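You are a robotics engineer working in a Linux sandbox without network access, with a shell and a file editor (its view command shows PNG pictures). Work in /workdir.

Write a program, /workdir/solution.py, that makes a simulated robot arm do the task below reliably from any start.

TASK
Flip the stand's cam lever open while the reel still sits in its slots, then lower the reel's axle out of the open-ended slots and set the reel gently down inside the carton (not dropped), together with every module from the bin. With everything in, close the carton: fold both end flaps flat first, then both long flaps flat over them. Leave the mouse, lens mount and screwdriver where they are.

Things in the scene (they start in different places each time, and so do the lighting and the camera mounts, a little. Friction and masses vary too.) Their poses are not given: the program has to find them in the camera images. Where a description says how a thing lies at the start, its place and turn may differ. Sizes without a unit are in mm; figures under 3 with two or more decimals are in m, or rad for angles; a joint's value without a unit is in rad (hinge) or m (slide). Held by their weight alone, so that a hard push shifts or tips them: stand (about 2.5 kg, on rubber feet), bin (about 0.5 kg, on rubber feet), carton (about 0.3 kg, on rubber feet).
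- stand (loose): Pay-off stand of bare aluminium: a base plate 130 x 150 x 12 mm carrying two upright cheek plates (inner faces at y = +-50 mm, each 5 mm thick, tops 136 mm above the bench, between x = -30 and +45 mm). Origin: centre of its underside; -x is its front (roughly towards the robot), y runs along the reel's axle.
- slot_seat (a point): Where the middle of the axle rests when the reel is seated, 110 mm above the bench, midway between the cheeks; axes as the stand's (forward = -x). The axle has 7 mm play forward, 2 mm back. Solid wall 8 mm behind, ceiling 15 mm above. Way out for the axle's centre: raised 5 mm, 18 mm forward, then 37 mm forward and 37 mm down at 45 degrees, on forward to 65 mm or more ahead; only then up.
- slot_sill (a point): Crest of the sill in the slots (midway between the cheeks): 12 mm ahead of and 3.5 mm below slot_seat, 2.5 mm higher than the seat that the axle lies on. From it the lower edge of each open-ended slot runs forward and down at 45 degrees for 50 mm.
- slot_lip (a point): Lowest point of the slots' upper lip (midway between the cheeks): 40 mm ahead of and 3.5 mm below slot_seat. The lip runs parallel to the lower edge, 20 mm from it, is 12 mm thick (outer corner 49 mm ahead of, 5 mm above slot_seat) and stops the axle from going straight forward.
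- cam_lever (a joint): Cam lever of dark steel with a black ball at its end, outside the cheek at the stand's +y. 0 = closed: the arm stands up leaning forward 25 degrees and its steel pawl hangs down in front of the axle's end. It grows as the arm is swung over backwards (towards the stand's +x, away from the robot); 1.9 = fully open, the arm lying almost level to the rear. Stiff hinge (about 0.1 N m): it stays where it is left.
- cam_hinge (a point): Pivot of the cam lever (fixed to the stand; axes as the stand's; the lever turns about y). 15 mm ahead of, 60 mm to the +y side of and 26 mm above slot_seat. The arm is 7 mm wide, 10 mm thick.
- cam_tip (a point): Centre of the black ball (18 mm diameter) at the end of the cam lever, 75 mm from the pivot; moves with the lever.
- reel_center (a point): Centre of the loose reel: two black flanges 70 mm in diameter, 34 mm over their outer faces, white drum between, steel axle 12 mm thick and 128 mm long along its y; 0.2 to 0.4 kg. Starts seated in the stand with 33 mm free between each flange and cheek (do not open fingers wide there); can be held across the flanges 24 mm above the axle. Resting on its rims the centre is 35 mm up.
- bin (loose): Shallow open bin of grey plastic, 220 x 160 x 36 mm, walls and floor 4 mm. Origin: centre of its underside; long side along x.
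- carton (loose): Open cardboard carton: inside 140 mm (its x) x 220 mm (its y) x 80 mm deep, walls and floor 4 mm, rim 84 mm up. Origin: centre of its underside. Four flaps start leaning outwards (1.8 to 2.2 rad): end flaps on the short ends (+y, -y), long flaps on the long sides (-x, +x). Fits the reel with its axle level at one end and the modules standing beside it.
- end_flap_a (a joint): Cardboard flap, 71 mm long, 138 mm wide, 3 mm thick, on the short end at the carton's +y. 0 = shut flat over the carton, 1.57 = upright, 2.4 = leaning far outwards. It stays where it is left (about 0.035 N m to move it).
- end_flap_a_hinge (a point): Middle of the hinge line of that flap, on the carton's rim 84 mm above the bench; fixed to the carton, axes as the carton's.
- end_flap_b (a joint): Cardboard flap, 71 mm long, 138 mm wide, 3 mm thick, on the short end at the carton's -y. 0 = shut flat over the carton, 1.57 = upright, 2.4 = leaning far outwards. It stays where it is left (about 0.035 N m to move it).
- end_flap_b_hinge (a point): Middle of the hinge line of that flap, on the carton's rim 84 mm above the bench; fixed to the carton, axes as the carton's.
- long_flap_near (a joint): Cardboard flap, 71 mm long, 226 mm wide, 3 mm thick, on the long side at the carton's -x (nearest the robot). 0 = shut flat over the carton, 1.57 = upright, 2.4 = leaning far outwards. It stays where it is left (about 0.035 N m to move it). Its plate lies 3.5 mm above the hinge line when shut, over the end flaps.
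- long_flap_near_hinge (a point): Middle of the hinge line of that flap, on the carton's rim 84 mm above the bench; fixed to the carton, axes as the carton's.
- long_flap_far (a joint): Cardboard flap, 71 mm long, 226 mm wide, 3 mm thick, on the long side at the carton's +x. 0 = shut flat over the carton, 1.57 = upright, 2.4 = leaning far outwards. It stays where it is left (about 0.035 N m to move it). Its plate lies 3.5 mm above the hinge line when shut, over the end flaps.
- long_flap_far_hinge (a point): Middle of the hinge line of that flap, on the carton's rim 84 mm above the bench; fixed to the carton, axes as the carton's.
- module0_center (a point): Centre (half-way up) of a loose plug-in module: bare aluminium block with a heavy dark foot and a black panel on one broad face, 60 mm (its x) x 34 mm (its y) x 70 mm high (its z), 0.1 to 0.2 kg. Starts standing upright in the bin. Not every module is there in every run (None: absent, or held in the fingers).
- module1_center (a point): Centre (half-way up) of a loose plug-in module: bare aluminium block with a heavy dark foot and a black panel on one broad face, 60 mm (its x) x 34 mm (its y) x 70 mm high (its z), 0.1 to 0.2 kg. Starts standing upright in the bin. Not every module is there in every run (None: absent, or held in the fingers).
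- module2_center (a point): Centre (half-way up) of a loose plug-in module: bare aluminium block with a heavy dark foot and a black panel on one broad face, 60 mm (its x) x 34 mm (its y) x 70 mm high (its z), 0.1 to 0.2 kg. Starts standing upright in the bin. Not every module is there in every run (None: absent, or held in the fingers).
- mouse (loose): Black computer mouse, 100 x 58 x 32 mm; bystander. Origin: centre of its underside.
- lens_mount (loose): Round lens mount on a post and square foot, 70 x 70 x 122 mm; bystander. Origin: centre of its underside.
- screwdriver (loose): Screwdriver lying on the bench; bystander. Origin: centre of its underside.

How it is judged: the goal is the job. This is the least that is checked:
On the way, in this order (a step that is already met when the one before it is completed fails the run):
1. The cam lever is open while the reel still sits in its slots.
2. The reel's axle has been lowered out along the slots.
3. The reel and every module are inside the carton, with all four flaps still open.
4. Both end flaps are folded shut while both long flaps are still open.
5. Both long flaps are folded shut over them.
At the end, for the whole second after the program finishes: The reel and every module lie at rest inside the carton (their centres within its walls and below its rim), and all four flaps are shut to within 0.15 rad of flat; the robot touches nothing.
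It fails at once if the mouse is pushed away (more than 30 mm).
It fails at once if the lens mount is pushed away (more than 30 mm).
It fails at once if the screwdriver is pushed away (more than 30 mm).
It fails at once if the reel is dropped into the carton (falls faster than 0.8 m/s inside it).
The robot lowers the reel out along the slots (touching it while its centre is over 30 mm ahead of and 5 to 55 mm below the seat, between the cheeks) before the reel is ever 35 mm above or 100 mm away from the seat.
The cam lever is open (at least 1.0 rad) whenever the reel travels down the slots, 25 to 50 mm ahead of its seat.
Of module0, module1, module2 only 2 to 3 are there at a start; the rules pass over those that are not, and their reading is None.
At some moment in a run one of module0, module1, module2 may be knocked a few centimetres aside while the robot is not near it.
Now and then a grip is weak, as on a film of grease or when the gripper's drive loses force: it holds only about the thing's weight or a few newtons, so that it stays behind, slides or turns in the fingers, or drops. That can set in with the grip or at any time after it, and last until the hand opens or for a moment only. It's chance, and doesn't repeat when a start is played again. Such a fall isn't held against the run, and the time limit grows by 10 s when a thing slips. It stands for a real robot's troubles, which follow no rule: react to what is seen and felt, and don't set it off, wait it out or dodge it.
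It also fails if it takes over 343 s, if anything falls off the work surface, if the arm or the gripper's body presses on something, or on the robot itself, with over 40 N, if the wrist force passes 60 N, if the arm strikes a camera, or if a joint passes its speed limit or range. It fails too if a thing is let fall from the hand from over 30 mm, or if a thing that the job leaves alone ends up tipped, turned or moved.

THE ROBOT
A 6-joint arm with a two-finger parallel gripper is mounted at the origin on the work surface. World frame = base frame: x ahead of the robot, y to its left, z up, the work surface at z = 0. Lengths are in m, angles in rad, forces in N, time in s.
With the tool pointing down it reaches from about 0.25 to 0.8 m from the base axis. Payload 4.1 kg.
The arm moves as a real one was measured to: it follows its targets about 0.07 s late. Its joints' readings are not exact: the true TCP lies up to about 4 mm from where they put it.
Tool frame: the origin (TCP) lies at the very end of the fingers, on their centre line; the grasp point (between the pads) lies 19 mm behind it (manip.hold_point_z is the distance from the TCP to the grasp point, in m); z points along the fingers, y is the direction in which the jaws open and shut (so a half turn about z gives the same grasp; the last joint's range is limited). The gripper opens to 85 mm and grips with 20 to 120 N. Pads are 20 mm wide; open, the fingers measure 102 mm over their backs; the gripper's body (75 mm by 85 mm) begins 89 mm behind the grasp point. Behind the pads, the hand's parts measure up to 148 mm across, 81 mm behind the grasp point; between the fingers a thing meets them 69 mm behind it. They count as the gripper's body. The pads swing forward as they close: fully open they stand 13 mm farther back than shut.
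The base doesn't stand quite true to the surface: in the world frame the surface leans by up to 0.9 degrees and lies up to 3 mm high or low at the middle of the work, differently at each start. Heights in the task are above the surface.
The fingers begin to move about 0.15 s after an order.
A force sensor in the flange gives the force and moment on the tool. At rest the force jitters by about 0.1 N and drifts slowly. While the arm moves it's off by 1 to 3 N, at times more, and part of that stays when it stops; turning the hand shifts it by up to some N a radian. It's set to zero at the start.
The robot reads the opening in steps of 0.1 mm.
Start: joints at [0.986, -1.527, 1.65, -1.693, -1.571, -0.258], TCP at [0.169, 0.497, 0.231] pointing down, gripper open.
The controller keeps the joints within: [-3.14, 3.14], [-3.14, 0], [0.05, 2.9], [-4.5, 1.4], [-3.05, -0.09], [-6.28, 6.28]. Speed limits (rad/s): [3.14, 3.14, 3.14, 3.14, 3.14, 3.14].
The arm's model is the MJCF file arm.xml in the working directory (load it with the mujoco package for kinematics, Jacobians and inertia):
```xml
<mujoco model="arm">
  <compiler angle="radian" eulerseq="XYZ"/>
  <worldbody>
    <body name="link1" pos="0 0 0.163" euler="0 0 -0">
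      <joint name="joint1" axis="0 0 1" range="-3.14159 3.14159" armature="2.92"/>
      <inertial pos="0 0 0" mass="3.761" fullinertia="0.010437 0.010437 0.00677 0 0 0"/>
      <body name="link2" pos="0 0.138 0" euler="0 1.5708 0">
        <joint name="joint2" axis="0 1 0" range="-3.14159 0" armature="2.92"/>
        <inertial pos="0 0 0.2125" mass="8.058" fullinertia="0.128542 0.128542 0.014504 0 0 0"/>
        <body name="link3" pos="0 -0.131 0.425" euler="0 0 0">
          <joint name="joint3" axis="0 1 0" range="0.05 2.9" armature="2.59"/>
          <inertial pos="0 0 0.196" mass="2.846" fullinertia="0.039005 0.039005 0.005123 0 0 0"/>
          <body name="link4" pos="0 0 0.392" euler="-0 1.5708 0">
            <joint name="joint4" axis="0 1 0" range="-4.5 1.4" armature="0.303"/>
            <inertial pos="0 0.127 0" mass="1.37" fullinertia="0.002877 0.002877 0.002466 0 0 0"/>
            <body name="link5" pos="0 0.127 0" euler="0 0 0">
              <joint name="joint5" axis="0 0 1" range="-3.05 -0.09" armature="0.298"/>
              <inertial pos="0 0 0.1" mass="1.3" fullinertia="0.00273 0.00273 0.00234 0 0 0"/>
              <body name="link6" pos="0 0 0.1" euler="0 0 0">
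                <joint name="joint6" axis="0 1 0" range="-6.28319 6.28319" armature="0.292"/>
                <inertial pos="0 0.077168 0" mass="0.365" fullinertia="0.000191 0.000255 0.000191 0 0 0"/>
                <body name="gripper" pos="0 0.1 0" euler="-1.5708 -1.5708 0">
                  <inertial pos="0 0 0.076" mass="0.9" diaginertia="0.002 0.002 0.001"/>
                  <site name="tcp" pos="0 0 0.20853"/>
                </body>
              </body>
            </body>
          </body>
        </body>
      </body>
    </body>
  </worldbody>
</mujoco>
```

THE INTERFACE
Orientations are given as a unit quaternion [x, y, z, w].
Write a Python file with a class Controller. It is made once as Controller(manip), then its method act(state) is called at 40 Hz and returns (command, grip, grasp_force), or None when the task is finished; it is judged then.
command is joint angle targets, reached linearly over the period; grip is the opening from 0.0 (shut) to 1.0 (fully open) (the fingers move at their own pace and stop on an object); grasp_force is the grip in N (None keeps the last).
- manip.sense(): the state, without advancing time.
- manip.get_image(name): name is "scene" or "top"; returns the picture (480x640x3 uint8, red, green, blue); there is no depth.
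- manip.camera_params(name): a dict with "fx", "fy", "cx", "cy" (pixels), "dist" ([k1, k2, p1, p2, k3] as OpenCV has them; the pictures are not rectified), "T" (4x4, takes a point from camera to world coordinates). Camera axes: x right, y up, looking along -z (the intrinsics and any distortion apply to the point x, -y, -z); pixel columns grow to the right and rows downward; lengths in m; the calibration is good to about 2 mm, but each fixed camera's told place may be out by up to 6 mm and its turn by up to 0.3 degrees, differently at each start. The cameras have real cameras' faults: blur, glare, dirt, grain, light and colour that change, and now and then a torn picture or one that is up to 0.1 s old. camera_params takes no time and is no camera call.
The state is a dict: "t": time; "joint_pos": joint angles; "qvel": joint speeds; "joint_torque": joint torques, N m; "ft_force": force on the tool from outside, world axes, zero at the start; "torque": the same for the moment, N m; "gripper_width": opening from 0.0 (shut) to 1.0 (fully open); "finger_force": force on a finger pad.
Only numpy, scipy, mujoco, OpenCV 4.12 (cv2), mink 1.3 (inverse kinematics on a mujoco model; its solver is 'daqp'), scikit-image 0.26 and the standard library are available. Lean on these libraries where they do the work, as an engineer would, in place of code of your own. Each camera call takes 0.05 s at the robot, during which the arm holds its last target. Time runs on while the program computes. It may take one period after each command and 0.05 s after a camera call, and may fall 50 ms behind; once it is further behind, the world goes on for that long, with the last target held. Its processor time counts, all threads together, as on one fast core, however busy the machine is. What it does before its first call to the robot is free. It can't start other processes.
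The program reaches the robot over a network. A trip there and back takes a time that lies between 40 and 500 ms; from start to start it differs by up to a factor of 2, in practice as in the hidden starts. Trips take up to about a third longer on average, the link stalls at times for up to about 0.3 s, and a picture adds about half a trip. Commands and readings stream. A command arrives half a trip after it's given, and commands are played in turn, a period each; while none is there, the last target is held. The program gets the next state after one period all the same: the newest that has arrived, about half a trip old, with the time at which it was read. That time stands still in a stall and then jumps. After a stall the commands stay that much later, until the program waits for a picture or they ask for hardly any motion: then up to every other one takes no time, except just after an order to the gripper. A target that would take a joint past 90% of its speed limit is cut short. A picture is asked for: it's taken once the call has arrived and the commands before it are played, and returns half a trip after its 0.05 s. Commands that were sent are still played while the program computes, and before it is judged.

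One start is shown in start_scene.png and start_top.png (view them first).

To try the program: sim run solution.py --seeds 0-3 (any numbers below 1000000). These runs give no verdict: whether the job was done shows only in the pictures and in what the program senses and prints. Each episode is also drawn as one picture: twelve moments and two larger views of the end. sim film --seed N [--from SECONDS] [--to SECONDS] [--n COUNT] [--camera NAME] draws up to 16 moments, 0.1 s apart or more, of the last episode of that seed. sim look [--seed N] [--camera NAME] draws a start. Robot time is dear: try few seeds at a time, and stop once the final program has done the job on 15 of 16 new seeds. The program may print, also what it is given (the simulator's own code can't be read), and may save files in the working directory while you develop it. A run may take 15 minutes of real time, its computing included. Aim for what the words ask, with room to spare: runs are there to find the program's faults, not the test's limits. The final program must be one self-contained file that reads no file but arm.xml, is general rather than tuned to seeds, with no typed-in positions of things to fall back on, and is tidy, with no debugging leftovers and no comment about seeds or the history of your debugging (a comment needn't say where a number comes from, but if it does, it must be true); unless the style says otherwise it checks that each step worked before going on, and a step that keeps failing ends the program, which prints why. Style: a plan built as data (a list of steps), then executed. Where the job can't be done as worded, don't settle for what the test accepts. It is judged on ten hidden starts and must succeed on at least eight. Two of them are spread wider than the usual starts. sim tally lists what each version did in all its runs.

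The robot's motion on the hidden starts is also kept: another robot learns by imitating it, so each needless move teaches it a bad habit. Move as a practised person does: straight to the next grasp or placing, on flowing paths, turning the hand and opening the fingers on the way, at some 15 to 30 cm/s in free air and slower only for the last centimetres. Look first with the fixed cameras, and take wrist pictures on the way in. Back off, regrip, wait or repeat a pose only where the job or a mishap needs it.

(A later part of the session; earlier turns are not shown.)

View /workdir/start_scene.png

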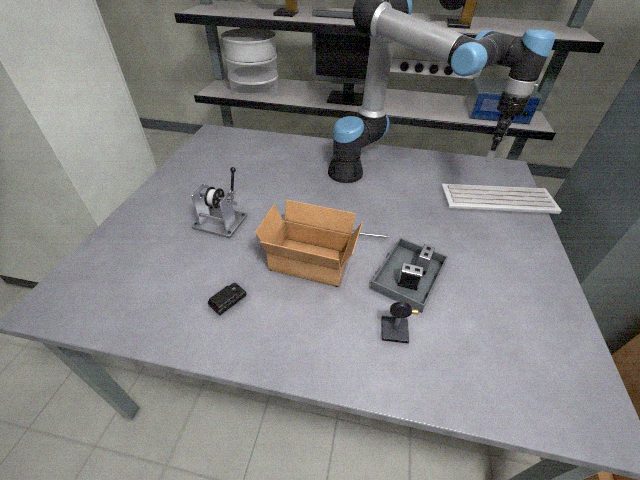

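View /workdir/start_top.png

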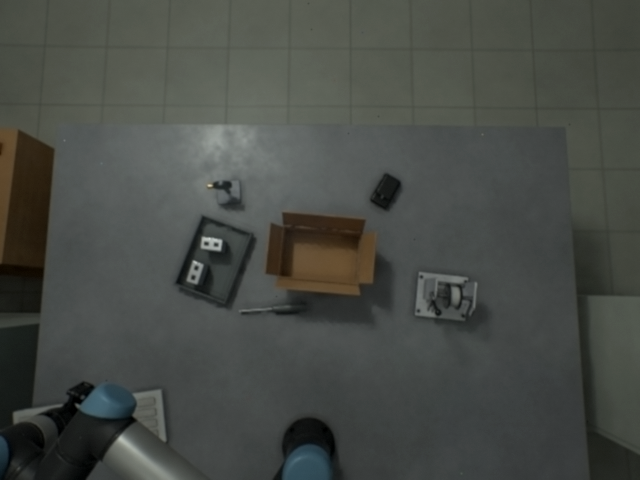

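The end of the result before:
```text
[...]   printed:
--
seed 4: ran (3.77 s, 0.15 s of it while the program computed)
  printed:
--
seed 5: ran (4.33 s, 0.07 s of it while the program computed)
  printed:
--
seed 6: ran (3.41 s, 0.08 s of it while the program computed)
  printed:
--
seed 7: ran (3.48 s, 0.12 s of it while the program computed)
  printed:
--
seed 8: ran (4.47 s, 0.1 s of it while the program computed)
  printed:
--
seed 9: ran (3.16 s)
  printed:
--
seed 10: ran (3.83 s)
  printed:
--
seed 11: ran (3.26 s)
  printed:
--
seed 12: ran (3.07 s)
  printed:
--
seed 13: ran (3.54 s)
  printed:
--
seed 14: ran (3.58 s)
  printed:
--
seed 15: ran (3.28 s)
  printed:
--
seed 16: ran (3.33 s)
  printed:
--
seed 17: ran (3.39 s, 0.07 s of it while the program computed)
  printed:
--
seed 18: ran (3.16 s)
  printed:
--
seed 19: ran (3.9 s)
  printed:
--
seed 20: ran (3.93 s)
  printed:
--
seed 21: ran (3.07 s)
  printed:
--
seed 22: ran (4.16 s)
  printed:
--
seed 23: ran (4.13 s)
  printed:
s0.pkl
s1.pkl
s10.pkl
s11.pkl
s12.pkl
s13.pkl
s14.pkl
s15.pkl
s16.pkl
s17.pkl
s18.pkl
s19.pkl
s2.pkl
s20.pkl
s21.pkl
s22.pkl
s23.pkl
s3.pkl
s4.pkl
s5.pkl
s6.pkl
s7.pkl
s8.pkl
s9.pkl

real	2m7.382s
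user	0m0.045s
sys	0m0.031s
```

```bash
cd /workdir; cat > mont.py <<'E'
import pickle,cv2,numpy as np
for c,(x0,x1,y0,y1) in(('top',(130,530,120,400)),('scene',(130,530,140,420))):
  for h in range(2):
    L=[]
    for i in range(12*h,12*h+12):
        d=pickle.load(open(f'data/s{i}.pkl','rb'))
        im=d['img'][c][0][y0:y1,x0:x1,::-1].copy()
        cv2.putText(im,str(i),(5,20),0,.6,(0,255,255),2);L.append(im)
    cv2.imwrite(f'pics/m_{c}{h}.png',np.vstack([np.hstack(L[j:j+4]) for j in range(0,12,4)]))
E
python mont.py
```

View /workdir/pics/m_top0.png

View /workdir/pics/m_top1.png

View /workdir/pics/m_scene0.png

View /workdir/pics/m_scene1.png

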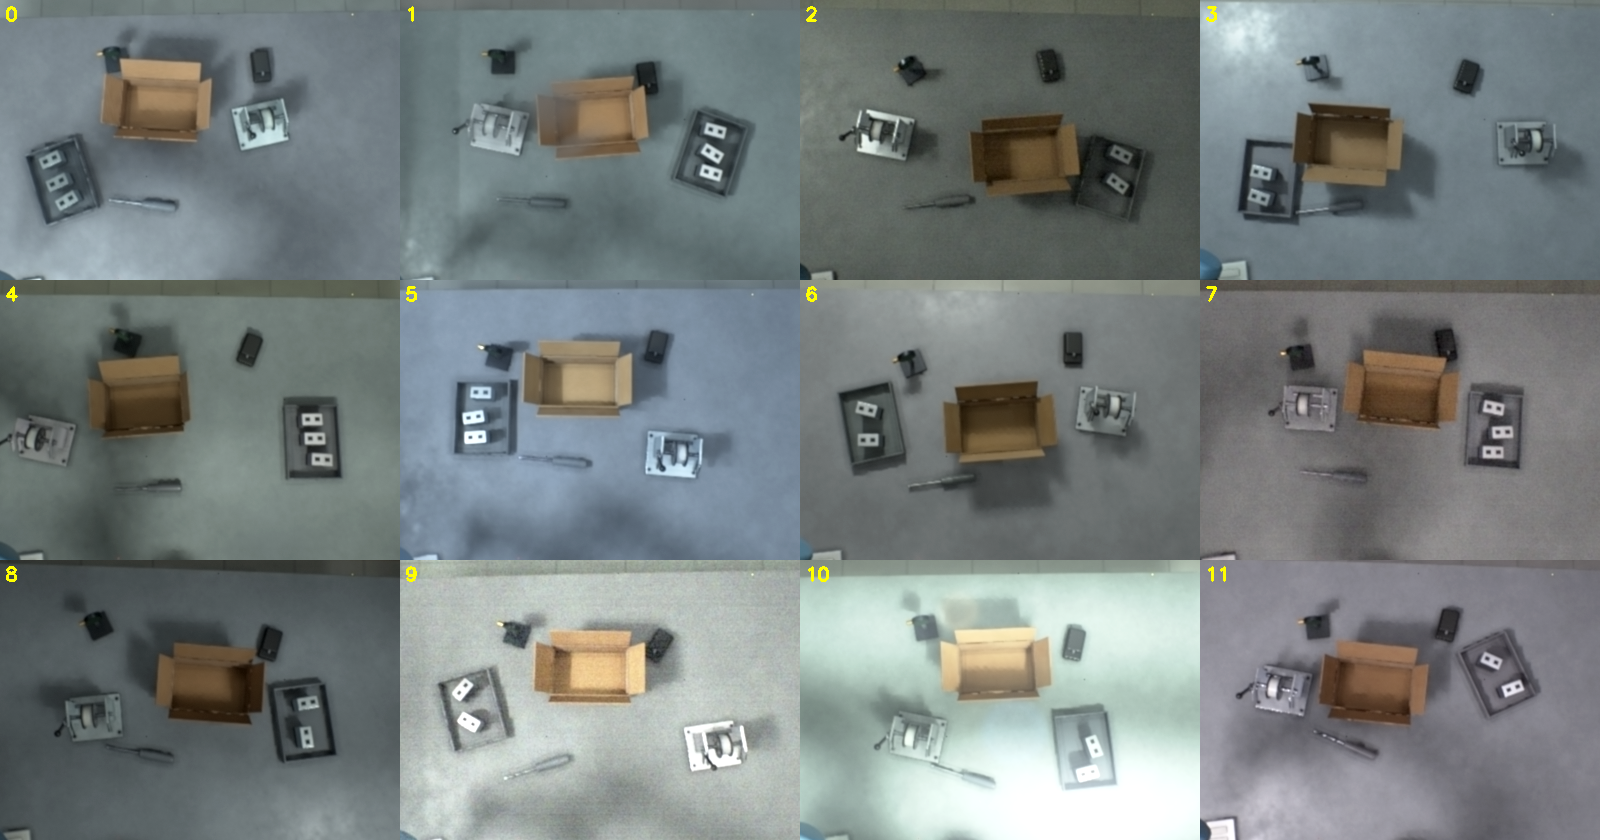

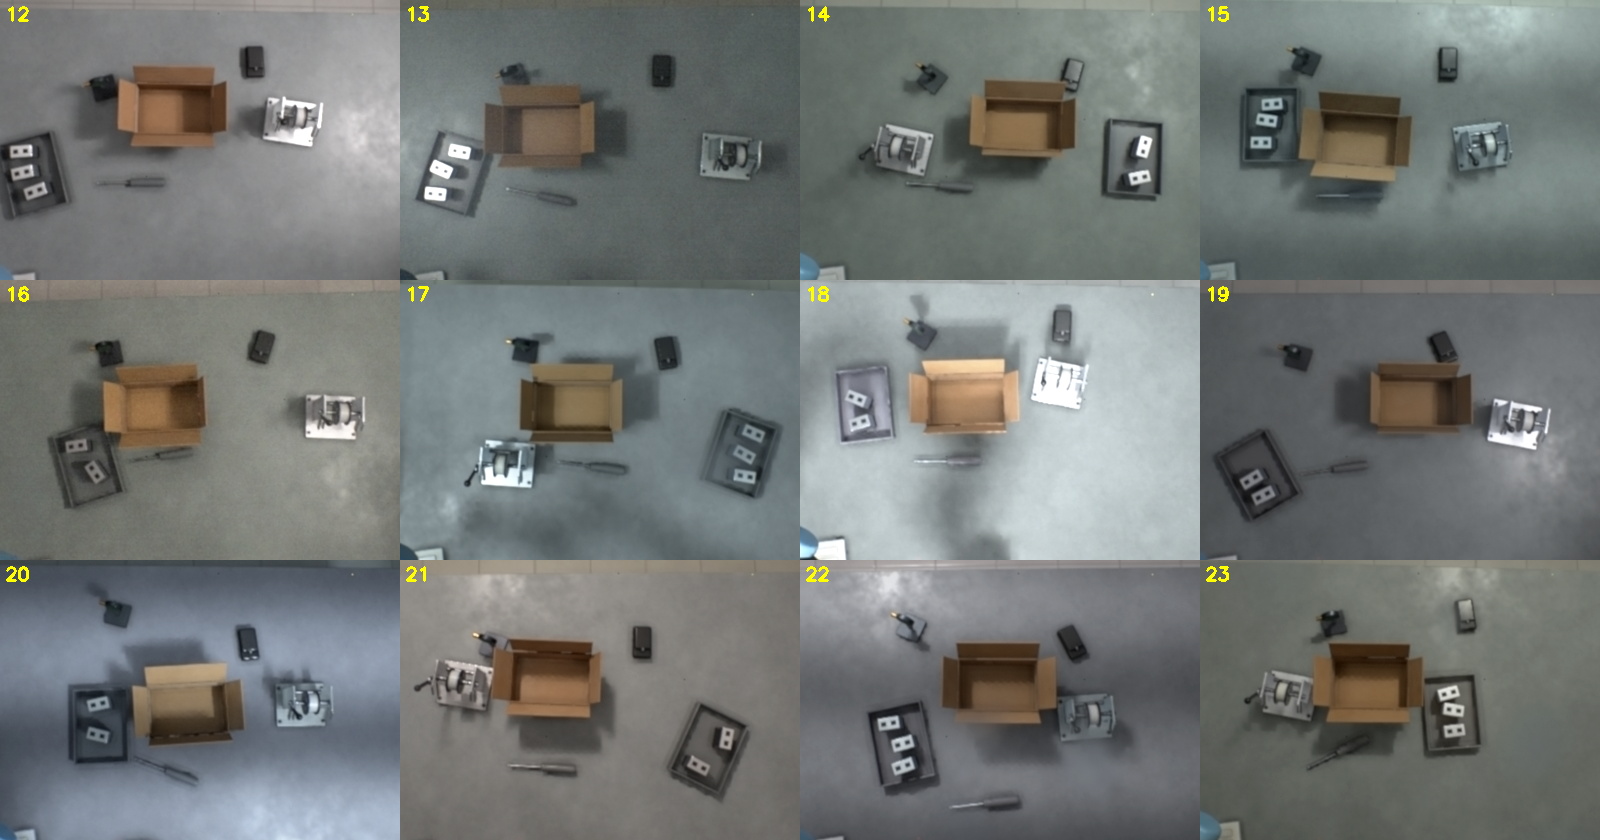

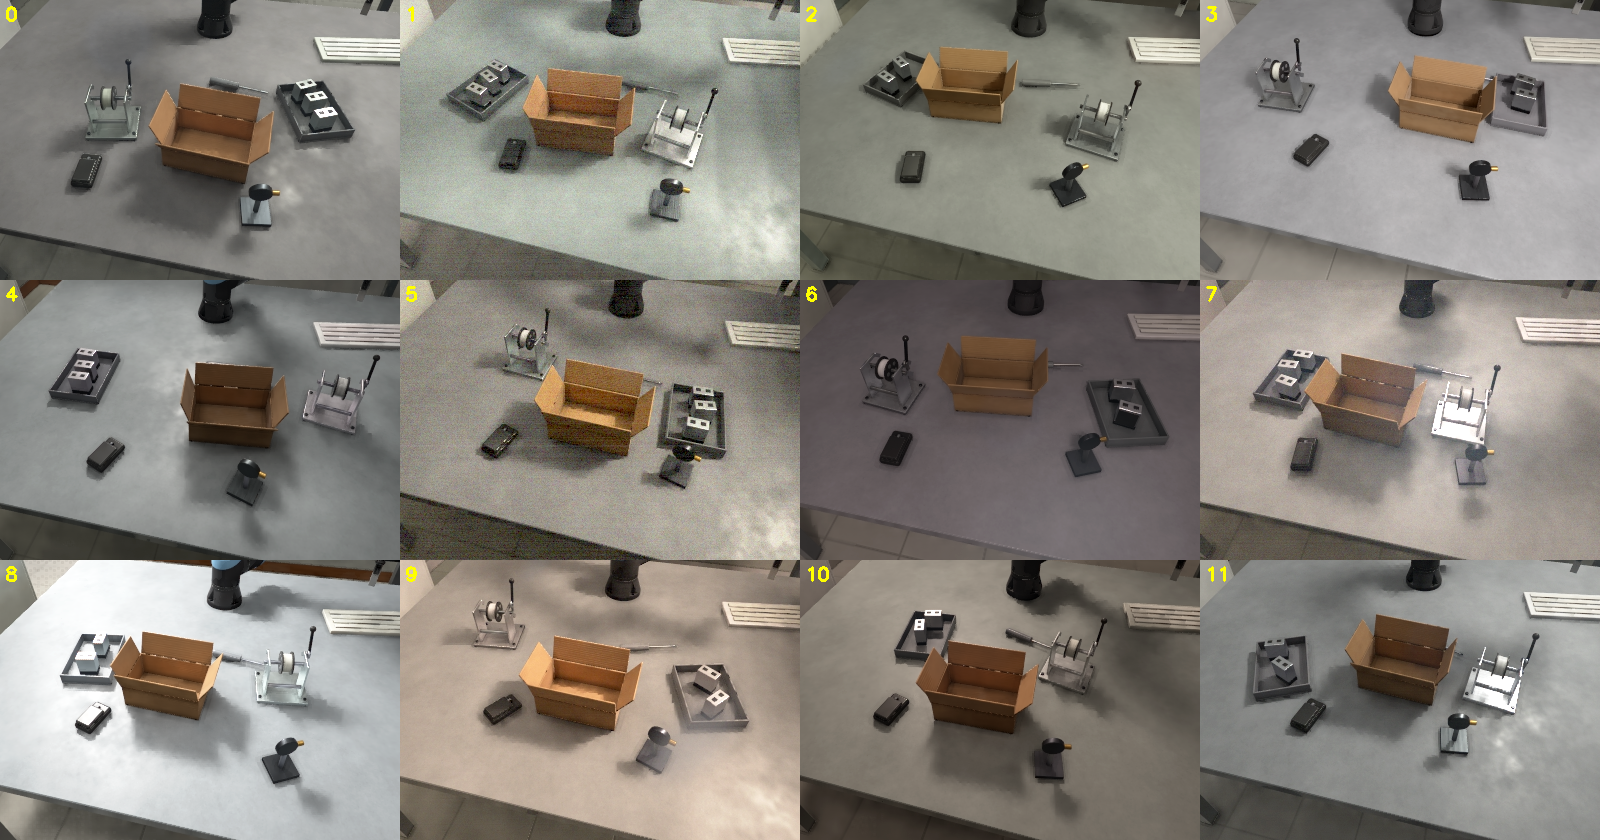

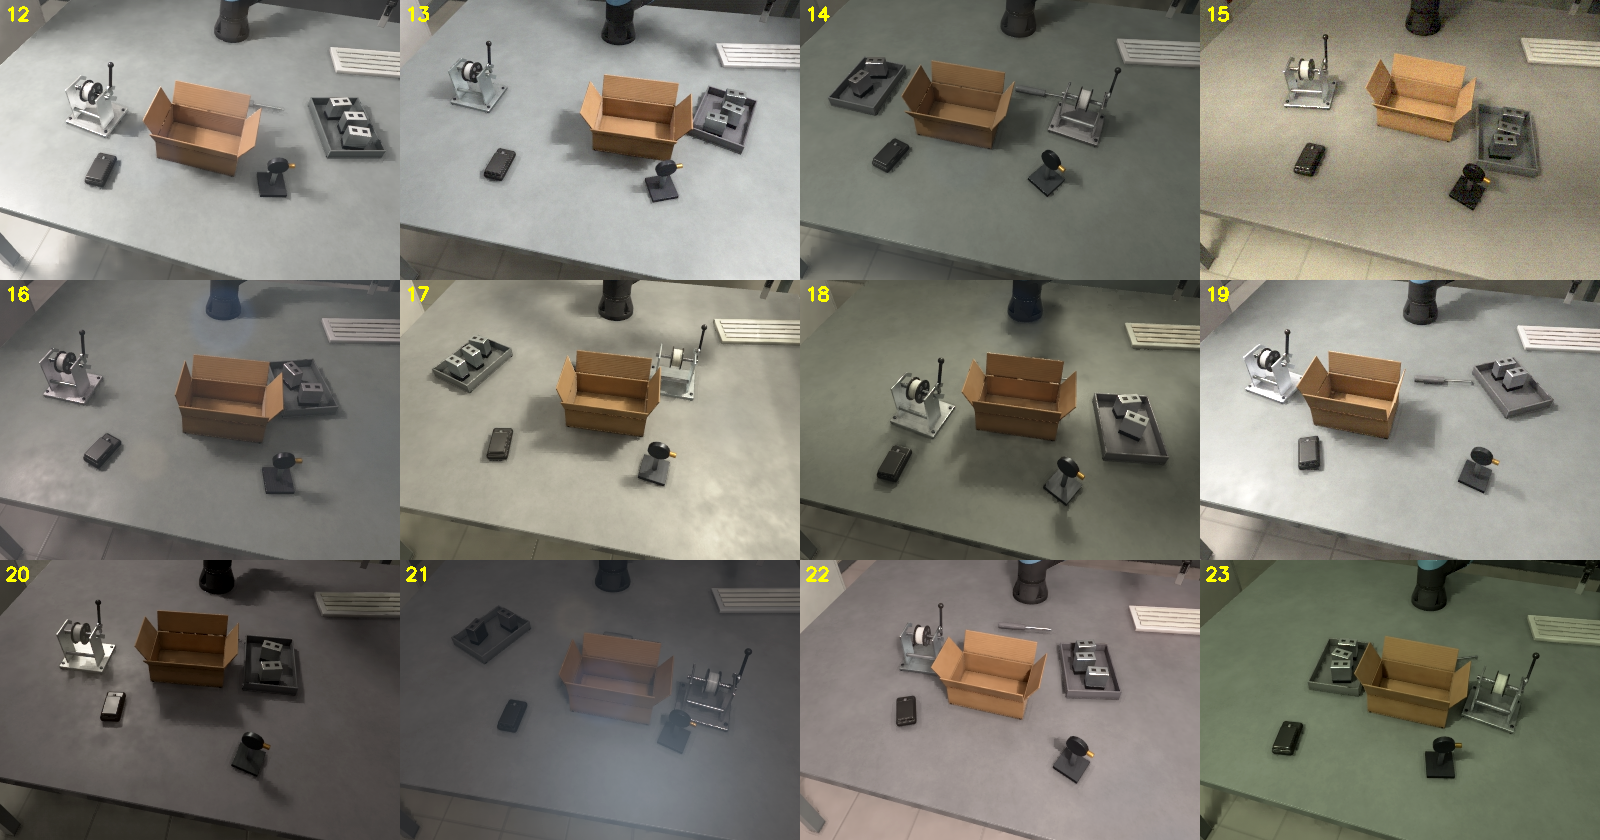

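```bash
cd /workdir; cat > zoom.py <<'E'
import pickle,cv2,numpy as np
def crop(i,c,x,y,r=50,k=5):
    d=pickle.load(open(f'data/s{i}.pkl','rb'))
    im=np.mean(d['img'][c],0)[:,:,::-1]
    x+=130; y+=120 if c=='top' else 140
    im=im[y-r:y+r,x-r:x+r]; im=np.clip(im*255/np.percentile(im,99.5),0,255)
    return cv2.resize(im.astype(np.uint8),None,fx=k,fy=k,interpolation=cv2.INTER_CUBIC)
A=[crop(12,'scene',95,100),crop(2,'scene',305,120),crop(6,'scene',92,95)]
B=[crop(12,'top',292,120),crop(2,'top',85,135),crop(6,'top',305,130)]
cv2.imwrite('pics/z.png',np.vstack([np.hstack(A),np.hstack(B)]))
A=[crop(12,'scene',345,125),crop(9,'scene',310,135),crop(4,'scene',85,95)]
B=[crop(12,'top',35,175),crop(9,'top',75,150),crop(4,'top',312,158)]
cv2.imwrite('pics/z2.png',np.vstack([np.hstack(A),np.hstack(B)]))
E
python zoom.py
```

View /workdir/pics/z.png

View /workdir/pics/z2.png

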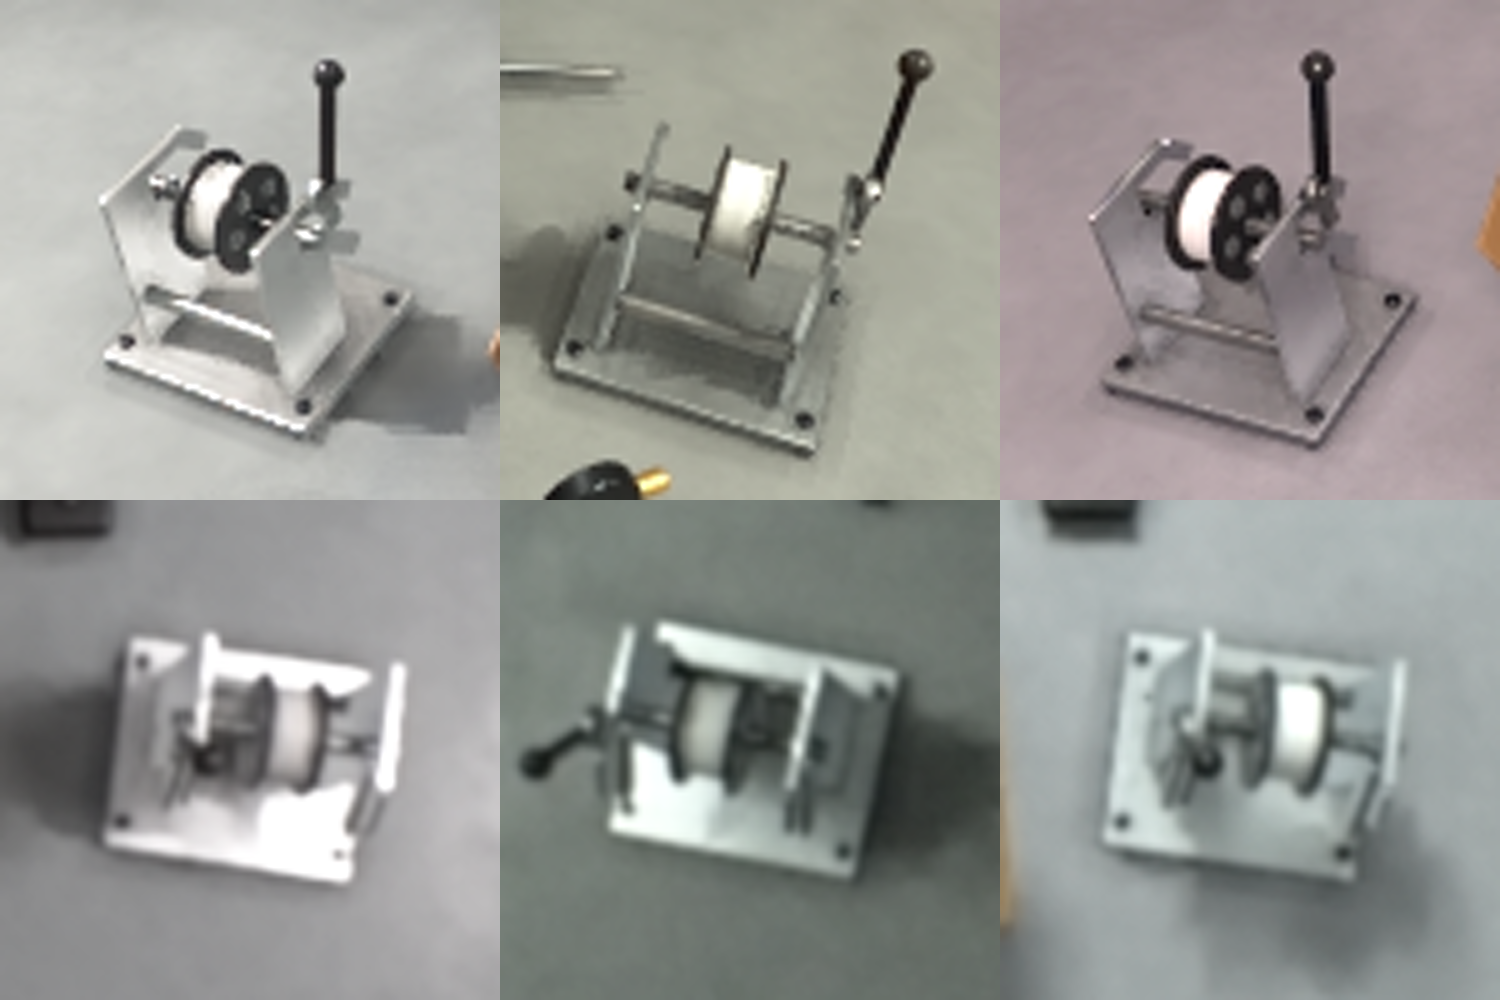

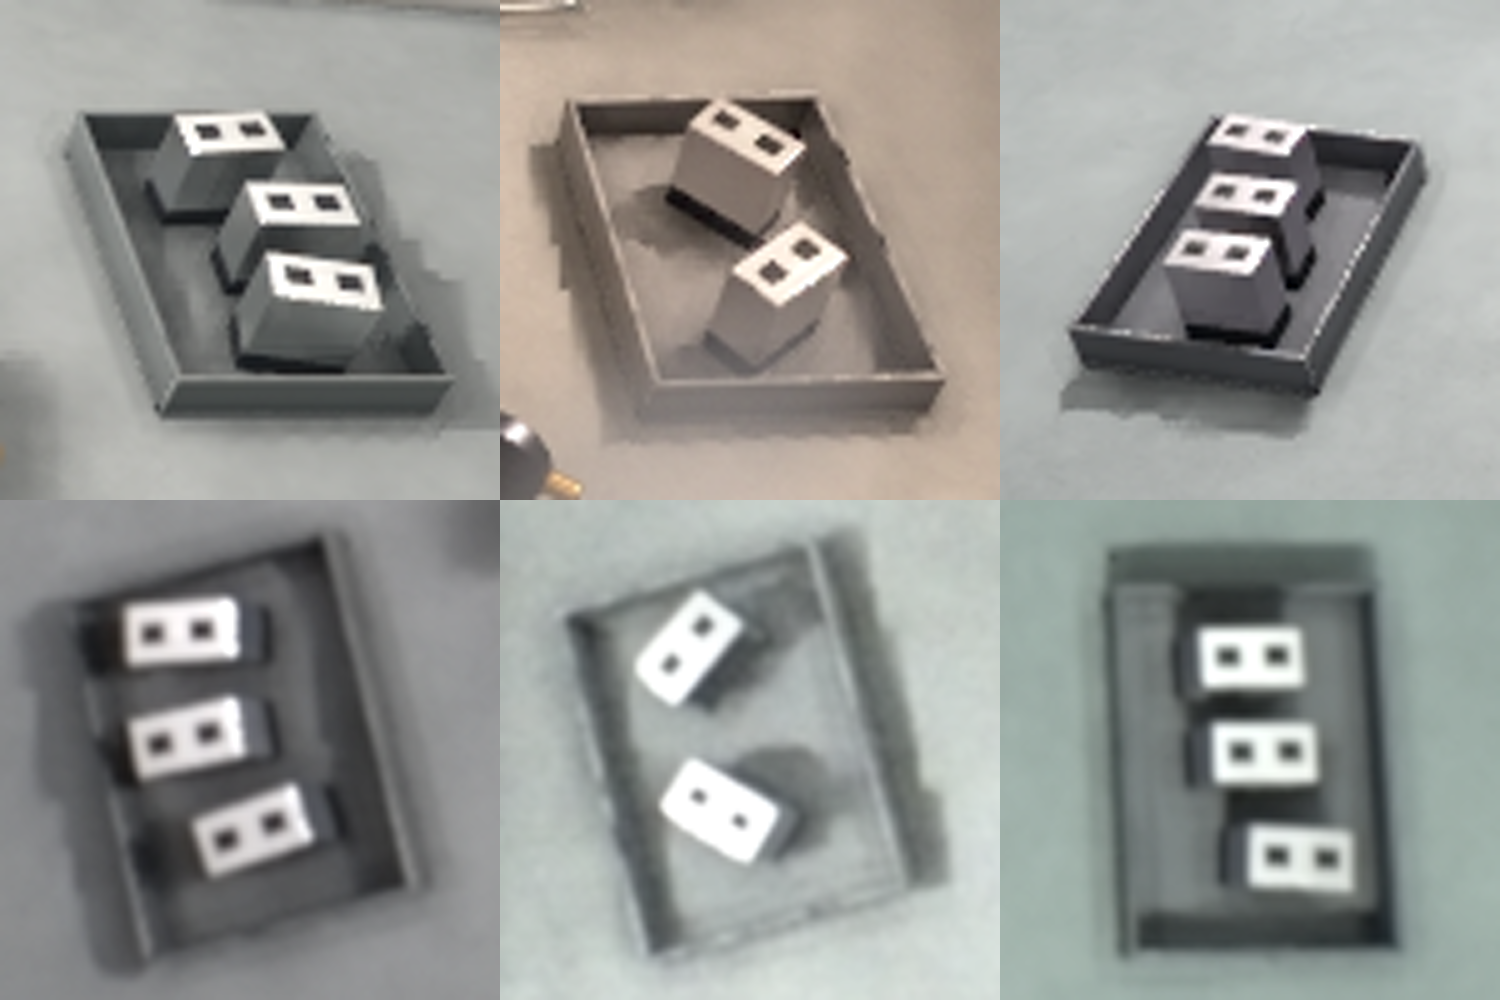

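```bash
cd /workdir; cat > exp1.py <<'E'
import numpy as np, pickle, time, mujoco, mink
from scipy.spatial.transform import Rotation as Rot
class Controller:
    def __init__(s, m):
        s.m=m; s.model=mujoco.MjModel.from_xml_path('arm.xml'); s.cfg=mink.Configuration(s.model)
        s.task=mink.FrameTask('tcp','site',1.,1.); s.g=s.run(); s.log=[]; s.pics=[]; s.grip=1.
    def ik(s,p,yaw):
        R=Rot.from_euler('z',yaw).as_matrix()@np.diag([1,-1,-1.])
        s.task.set_target(mink.SE3.from_rotation_and_translation(mink.SO3.from_matrix(R),p))
        for i in range(2): s.cfg.integrate_inplace(mink.solve_ik(s.cfg,[s.task],1.,'daqp',1e-8,limits=[]),1.)
        s.p,s.yaw=p,yaw
        return s.cfg.q
    def move(s,p,yaw,T):
        p0,y0=s.p,s.yaw;n=int(T*40)
        for i in range(1,n+1):
            u=i/n;u=u*u*(3-2*u); yield s.ik(p0+(np.array(p)-p0)*u,y0+(yaw-y0)*u)
    def wait(s,T):
        for i in range(int(T*40)): yield s.cfg.q
    def pic(s):
        s.pics.append(dict(scene=s.m.get_image('scene'),top=s.m.get_image('top'),st=s.m.sense(),p=s.p,yaw=s.yaw))
    def run(s):
        s.cfg.update(s.st['joint_pos']); T=s.cfg.get_transform_frame_to_world('tcp','site').as_matrix(); print(T)
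        s.p=T[:3,3]; s.yaw=np.arctan2(T[1,0],T[0,0]); print(s.yaw)
        s.pic()
        y0=np.round(s.yaw/np.pi)*np.pi
        yield from s.move([.72,.05,.42],y0+.15,3); yield from s.wait(.4); s.pic(); print(s.cfg.q)
        for g in(.7,.4,0):
            s.grip=g; yield from s.wait(1); s.pic()
        yield from s.move([.72,.05,.42],y0+.15+np.pi/2,1.5); yield from s.wait(.4); s.pic()
        yield from s.move([.3,.1,.25],y0,2); 
        yield from s.move([.22,.25,.2],y0,1); 
        yield from s.move([.22,.25,.02],y0,1.5); yield from s.wait(.5); s.pic()
        f0=s.st['ft_force'][2]
        while s.st['ft_force'][2]-f0<4 and s.p[2]>-.015: yield s.ik(s.p-[0,0,.005/40],s.yaw)
        yield from s.wait(.6)
        yield from s.move([.22,.25,.1],y0,1);s.grip=1; yield from s.wait(1.5)
        pickle.dump(dict(log=s.log,pics=s.pics,cam={c:s.m.camera_params(c) for c in('scene','top')}),open('data/exp1.pkl','wb'))
    def act(s, st):
        s.st=st
        q=next(s.g,None)
        if q is None: return None
        s.log.append((st,s.p.copy(),s.grip,q.copy()))
        return q,s.grip,30
E
time sim run exp1.py --seeds 3; ls pics
cat > t.py <<'E'
import pickle,numpy as np,mujoco,cv2
d=pickle.load(open('data/exp1.pkl','rb'))
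m=mujoco.MjModel.from_xml_path('arm.xml');D=mujoco.MjData(m)
for i,(st,p,g,q) in enumerate(d['log']):
    D.qpos[:]=st['joint_pos'];mujoco.mj_kinematics(m,D)
    if i%6==0 or (abs(st['ft_force'][2])>3): print(i,round(st['t'],3),np.round(p*1e3,1),np.round(D.site_xpos[0]*1e3,1),g,round(st['gripper_width'],3),np.round(st['ft_force'],1),round(st['finger_force'],1))
L=[cv2.resize(p['scene'][0:240,220:420,::-1],None,fx=2.5,fy=2.5,interpolation=cv2.INTER_CUBIC) for p in d['pics'][1:7]]
cv2.imwrite('pics/z.png',np.vstack([np.hstack(L[:3]),np.hstack(L[3:])]))
E
python t.py
```

View /workdir/pics/z.png

```text
seed 3: stopped at 10.57 s: the arm or the gripper's body pressed on something with over 40 N (arm forearm on end_flap_b_c0) (10.57 s)
  peaks (forces smoothed over 0.04 s; joint_speed as a share of its limit): {'wrist_N': 25.19, 'joint_speed': 0.9}
  printed:
    [[ 3.21003291e-01  9.47078076e-01 -6.84993379e-05  1.68518961e-01]
     [ 9.47078074e-01 -3.21003295e-01 -7.30614614e-05  4.97209013e-01]
     [-9.11834215e-05 -4.14212515e-05 -9.99999995e-01  2.31154353e-01]
     [ 0.00000000e+00  0.00000000e+00  0.00000000e+00  1.00000000e+00]]
    1.2440076742480182
    [-0.1174137  -1.23697267  0.96510958 -1.29893963 -1.57079278 -0.26741002]
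seed 3 drawn, picture: /workdir/pics/film_25_3.png
1 run
film_25_3.png
look_1.png
look_2.png
m_scene0.png
m_scene1.png
m_top0.png
m_top1.png
z.png
z2.png

real	0m21.873s
user	0m0.031s
sys	0m0.035s
Traceback (most recent call last):
  File "/workdir/t.py", line 2, in <module>
    d=pickle.load(open('data/exp1.pkl','rb'))
                  ~~~~^^^^^^^^^^^^^^^^^^^^^^
FileNotFoundError: [Errno 2] No such file or directory: 'data/exp1.pkl'
```

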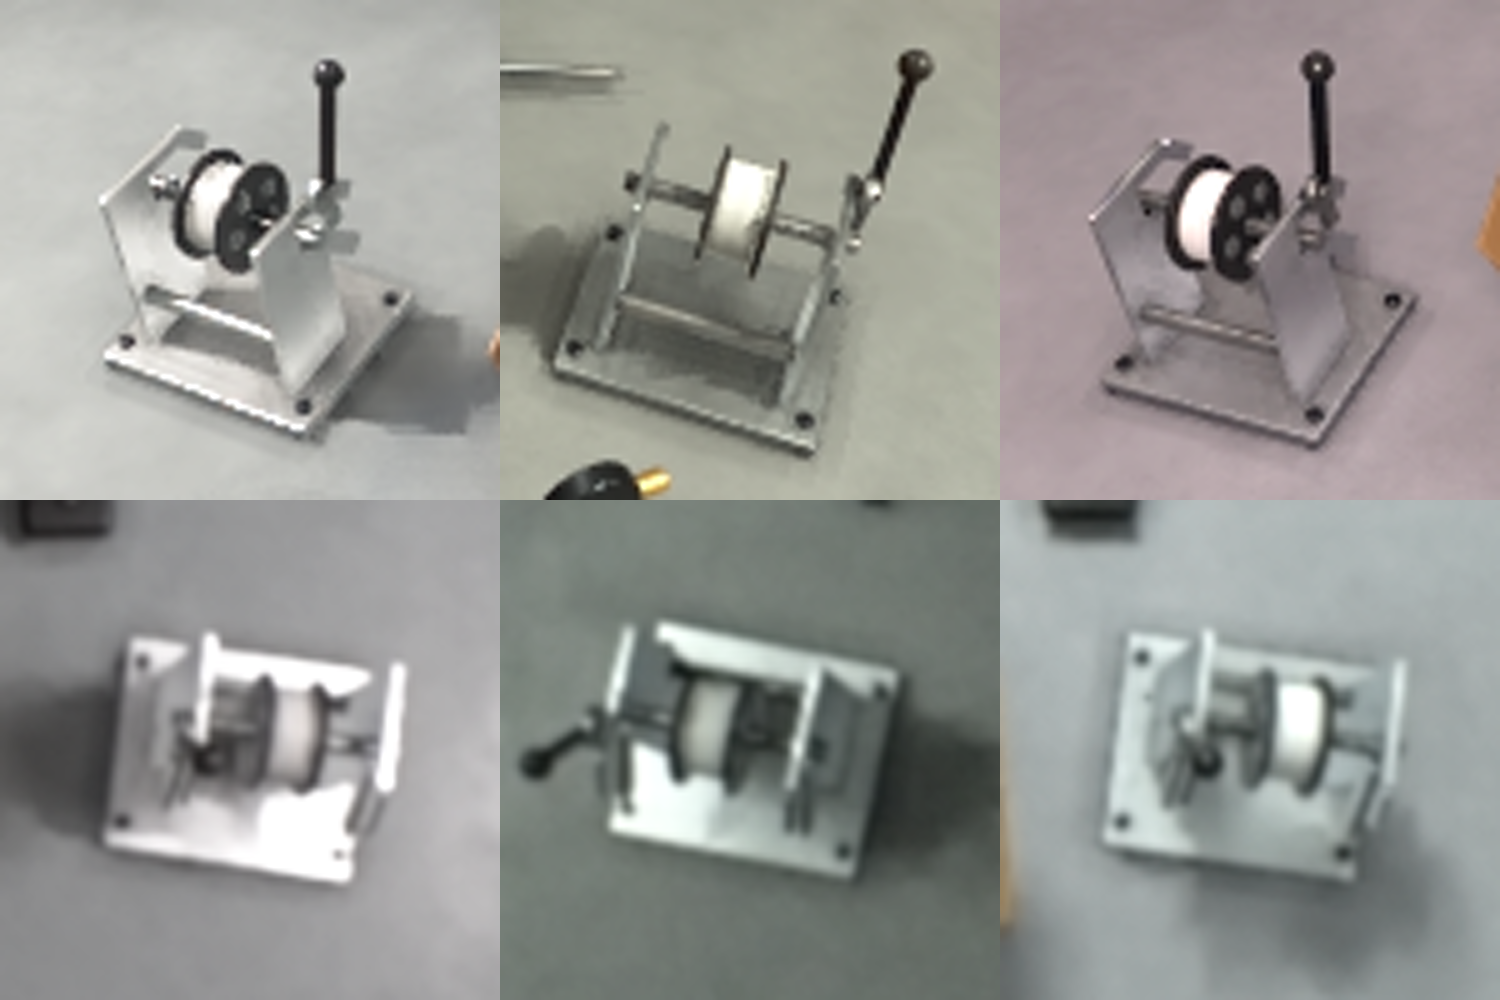

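View /workdir/pics/film_25_3.png

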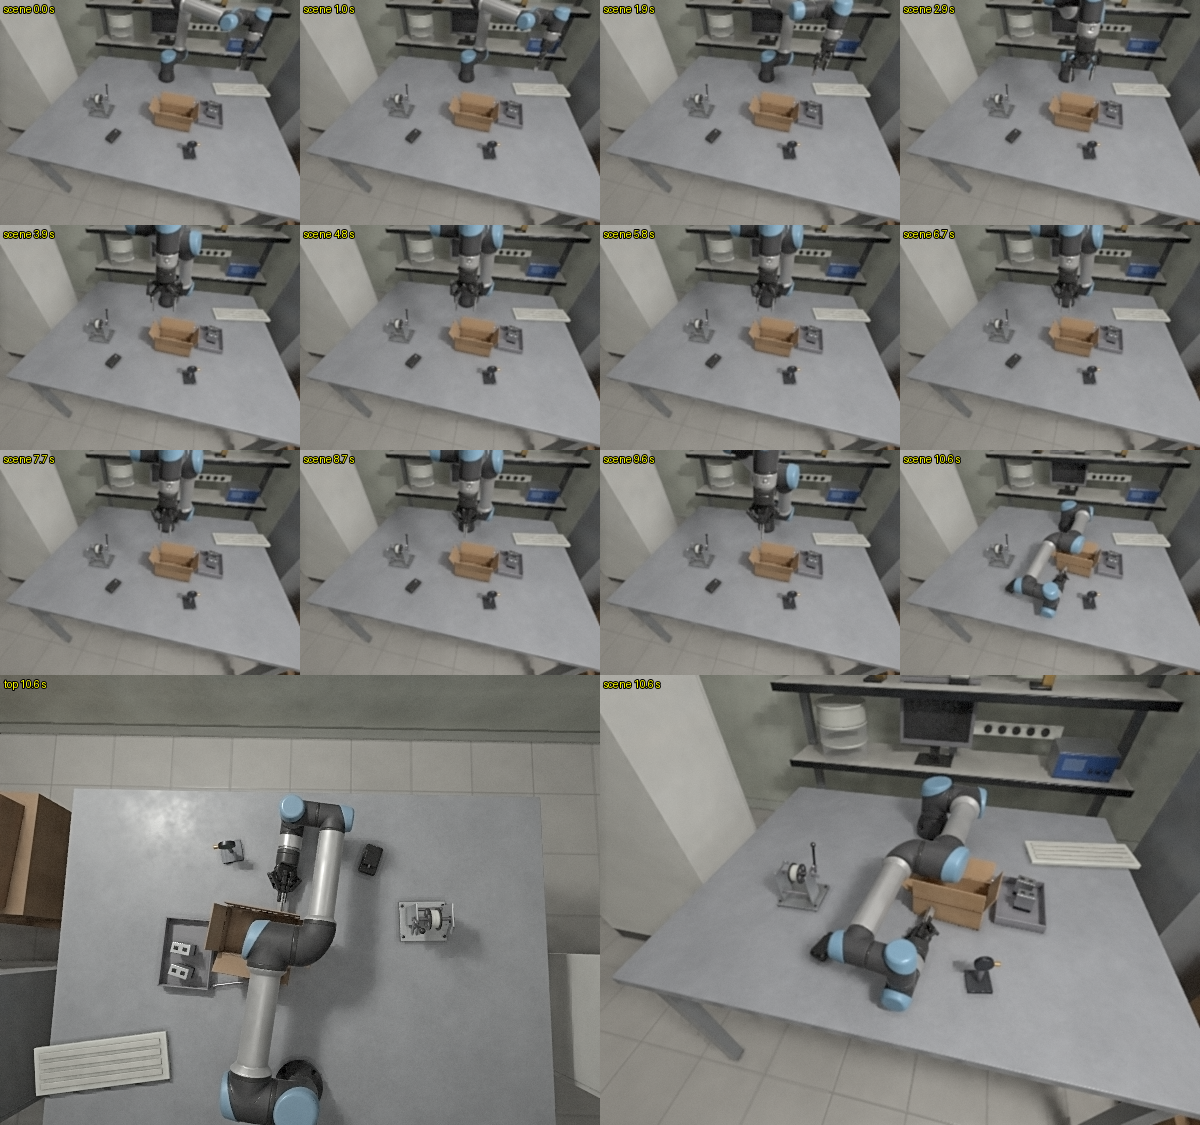

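```bash
cd /workdir; cat > t2.py <<'E'
import exp1,numpy as np,time
class M:
    def get_image(s,c):return 0
    def sense(s):return 0
    def camera_params(s,c): return 0
c=exp1.Controller(M());q=np.array([0.986, -1.527, 1.65, -1.693, -1.571, -0.258])
t=time.time()
for i in range(800):
    r=c.act(dict(joint_pos=q,ft_force=np.zeros(3)))
    if np.abs(r[0]-q).max()>.06: print(i,c.p,c.yaw,q,r[0]);break
    q=r[0]
print((time.time()-t)/i)
import mink,inspect
print(inspect.getsource(mink.solve_ik)[-1500:]); print(inspect.getsource(mink.SE3.ljacinv)); print(inspect.getsource(mink.FrameTask.compute_jacobian)[-1800:])
E
python t2.py
```

```text
[[ 3.21006890e-01  9.47076820e-01 -2.70344792e-04  1.68420069e-01]
 [ 9.47076496e-01 -3.21007004e-01 -7.83735107e-04  4.97019042e-01]
 [-8.29039924e-04 -4.45282840e-06 -9.99999656e-01  2.30886191e-01]
 [ 0.00000000e+00  0.00000000e+00  0.00000000e+00  1.00000000e+00]]
1.2440037584168613
106 [0.70198236 0.0646021  0.4138225 ] 0.18573618990023033 [-0.09665489 -0.86459362  0.22155301 -0.92776202 -1.5707928  -0.28784857] [-0.09947937 -0.83185911  0.15608983 -0.89503335 -1.5707928  -0.28521189]
0.0002993390245257683
].
        solver: Backend quadratic programming (QP) solver.
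        damping: Levenberg-Marquardt damping applied to all tasks. Higher values
            improve numerical stability but slow down task convergence. This
            value applies to all dofs, including floating-base coordinates.
        safety_break: If True, stop execution and raise an exception if
            the current configuration is outside limits. If False, print a
            warning and continue execution.
        limits: List of limits to enforce. Set to empty list to disable. If None,
            defaults to a configuration limit.
        constraints: List of tasks to enforce as equality constraints. These tasks
            will be satisfied exactly rather than in a least-squares sense.
        kwargs: Keyword arguments to forward to the backend QP solver.

    Raises:
        NotWithinConfigurationLimits: If the current configuration is outside
            the joint limits and `safety_break` is True.
        NoSolutionFound: If the QP solver fails to find a solution.

    Returns:
        Velocity :math:`v` in tangent space.
    """
    configuration.check_limits(safety_break=safety_break)
    problem = build_ik(configuration, tasks, dt, damping, limits, constraints)
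    result = qpsolvers.solve_problem(problem, solver=solver, **kwargs)
    if not result.found:
        raise NoSolutionFound(solver)
    delta_q = result.x
    assert delta_q is not None
    v: np.ndarray = delta_q / dt
    return v

    @classmethod
    def ljacinv(cls, other: np.ndarray) -> np.ndarray:
        theta_squared = np.float64(mujoco.mju_dot3(other[3:], other[3:]))
        if theta_squared < get_epsilon(theta_squared.dtype):
            return np.eye(cls.tangent_dim)
        ljacinv_se3 = np.zeros((cls.tangent_dim, cls.tangent_dim), dtype=np.float64)
        ljac_translation = _getQ(other)
        ljacinv_so3 = SO3.ljacinv(other[3:])
        ljacinv_se3[:3, :3] = ljacinv_so3
        ljacinv_se3[:3, 3:] = -ljacinv_so3 @ ljac_translation @ ljacinv_so3
        ljacinv_se3[3:, 3:] = ljacinv_so3
        return ljacinv_se3

    def compute_jacobian(self, configuration: Configuration) -> np.ndarray:
        r"""Compute the frame task Jacobian.

        The derivation of the formula for this Jacobian is detailed in
        [FrameTaskJacobian]_.

        Args:
            configuration: Robot configuration :math:`q`.

        Returns:
            Frame task jacobian :math:`J(q)`.
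        """
        if self.transform_target_to_world is None:
            raise TargetNotSet(self.__class__.__name__)

        jac = configuration.get_frame_jacobian(self.frame_name, self.frame_type)
        frame = configuration._get_transform_frame_to_world_wxyz_xyz(
            self.frame_name, self.frame_type
        )
        target = self.transform_target_to_world.wxyz_xyz
        if _native is not None:
            T_tb = _native.se3_inverse_multiply(target, frame)
            return -_native.se3_jlog(T_tb) @ jac
        T_tb = SE3(wxyz_xyz=target).inverse() @ SE3(wxyz_xyz=frame)
        return -T_tb.jlog() @ jac
```

```bash
cd /workdir; sed -i 's/\[.72,.05,.42\]/[.70,.05,.36]/g' exp1.py; python t2.py | head -7;  sim run exp1.py --seeds 3; sed -i 's/\[0:240,220:420/[40:260,220:420/' t.py; python t.py
```

View /workdir/pics/z.png

```text
[[ 3.21006890e-01  9.47076820e-01 -2.70344792e-04  1.68420069e-01]
 [ 9.47076496e-01 -3.21007004e-01 -7.83735107e-04  4.97019042e-01]
 [-8.29039924e-04 -4.45282840e-06 -9.99999656e-01  2.30886191e-01]
 [ 0.00000000e+00  0.00000000e+00  0.00000000e+00  1.00000000e+00]]
1.2440037584168613
[-0.12081486 -1.01412682  0.63605407 -1.19272994 -1.57079279 -0.27081119]
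0.00022274591448310022
seed 3: stopped at 22.87 s: the force at the wrist passed 60 N (22.87 s, 0.16 s of it while the program computed)
  peaks (forces smoothed over 0.04 s; joint_speed as a share of its limit): {'wrist_N': 61.05, 'joint_speed': 0.5}
  printed:
    [[ 3.21003291e-01  9.47078076e-01 -6.84993379e-05  1.68518961e-01]
     [ 9.47078074e-01 -3.21003295e-01 -7.30614614e-05  4.97209013e-01]
     [-9.11834215e-05 -4.14212515e-05 -9.99999995e-01  2.31154353e-01]
     [ 0.00000000e+00  0.00000000e+00  0.00000000e+00  1.00000000e+00]]
    1.2440076742480182
    [-0.12081486 -1.01412682  0.63605407 -1.19272994 -1.57079279 -0.27081119]
seed 3 drawn, picture: /workdir/pics/film_26_3.png
1 run
Traceback (most recent call last):
  File "/workdir/t.py", line 2, in <module>
    d=pickle.load(open('data/exp1.pkl','rb'))
                  ~~~~^^^^^^^^^^^^^^^^^^^^^^
FileNotFoundError: [Errno 2] No such file or directory: 'data/exp1.pkl'
```

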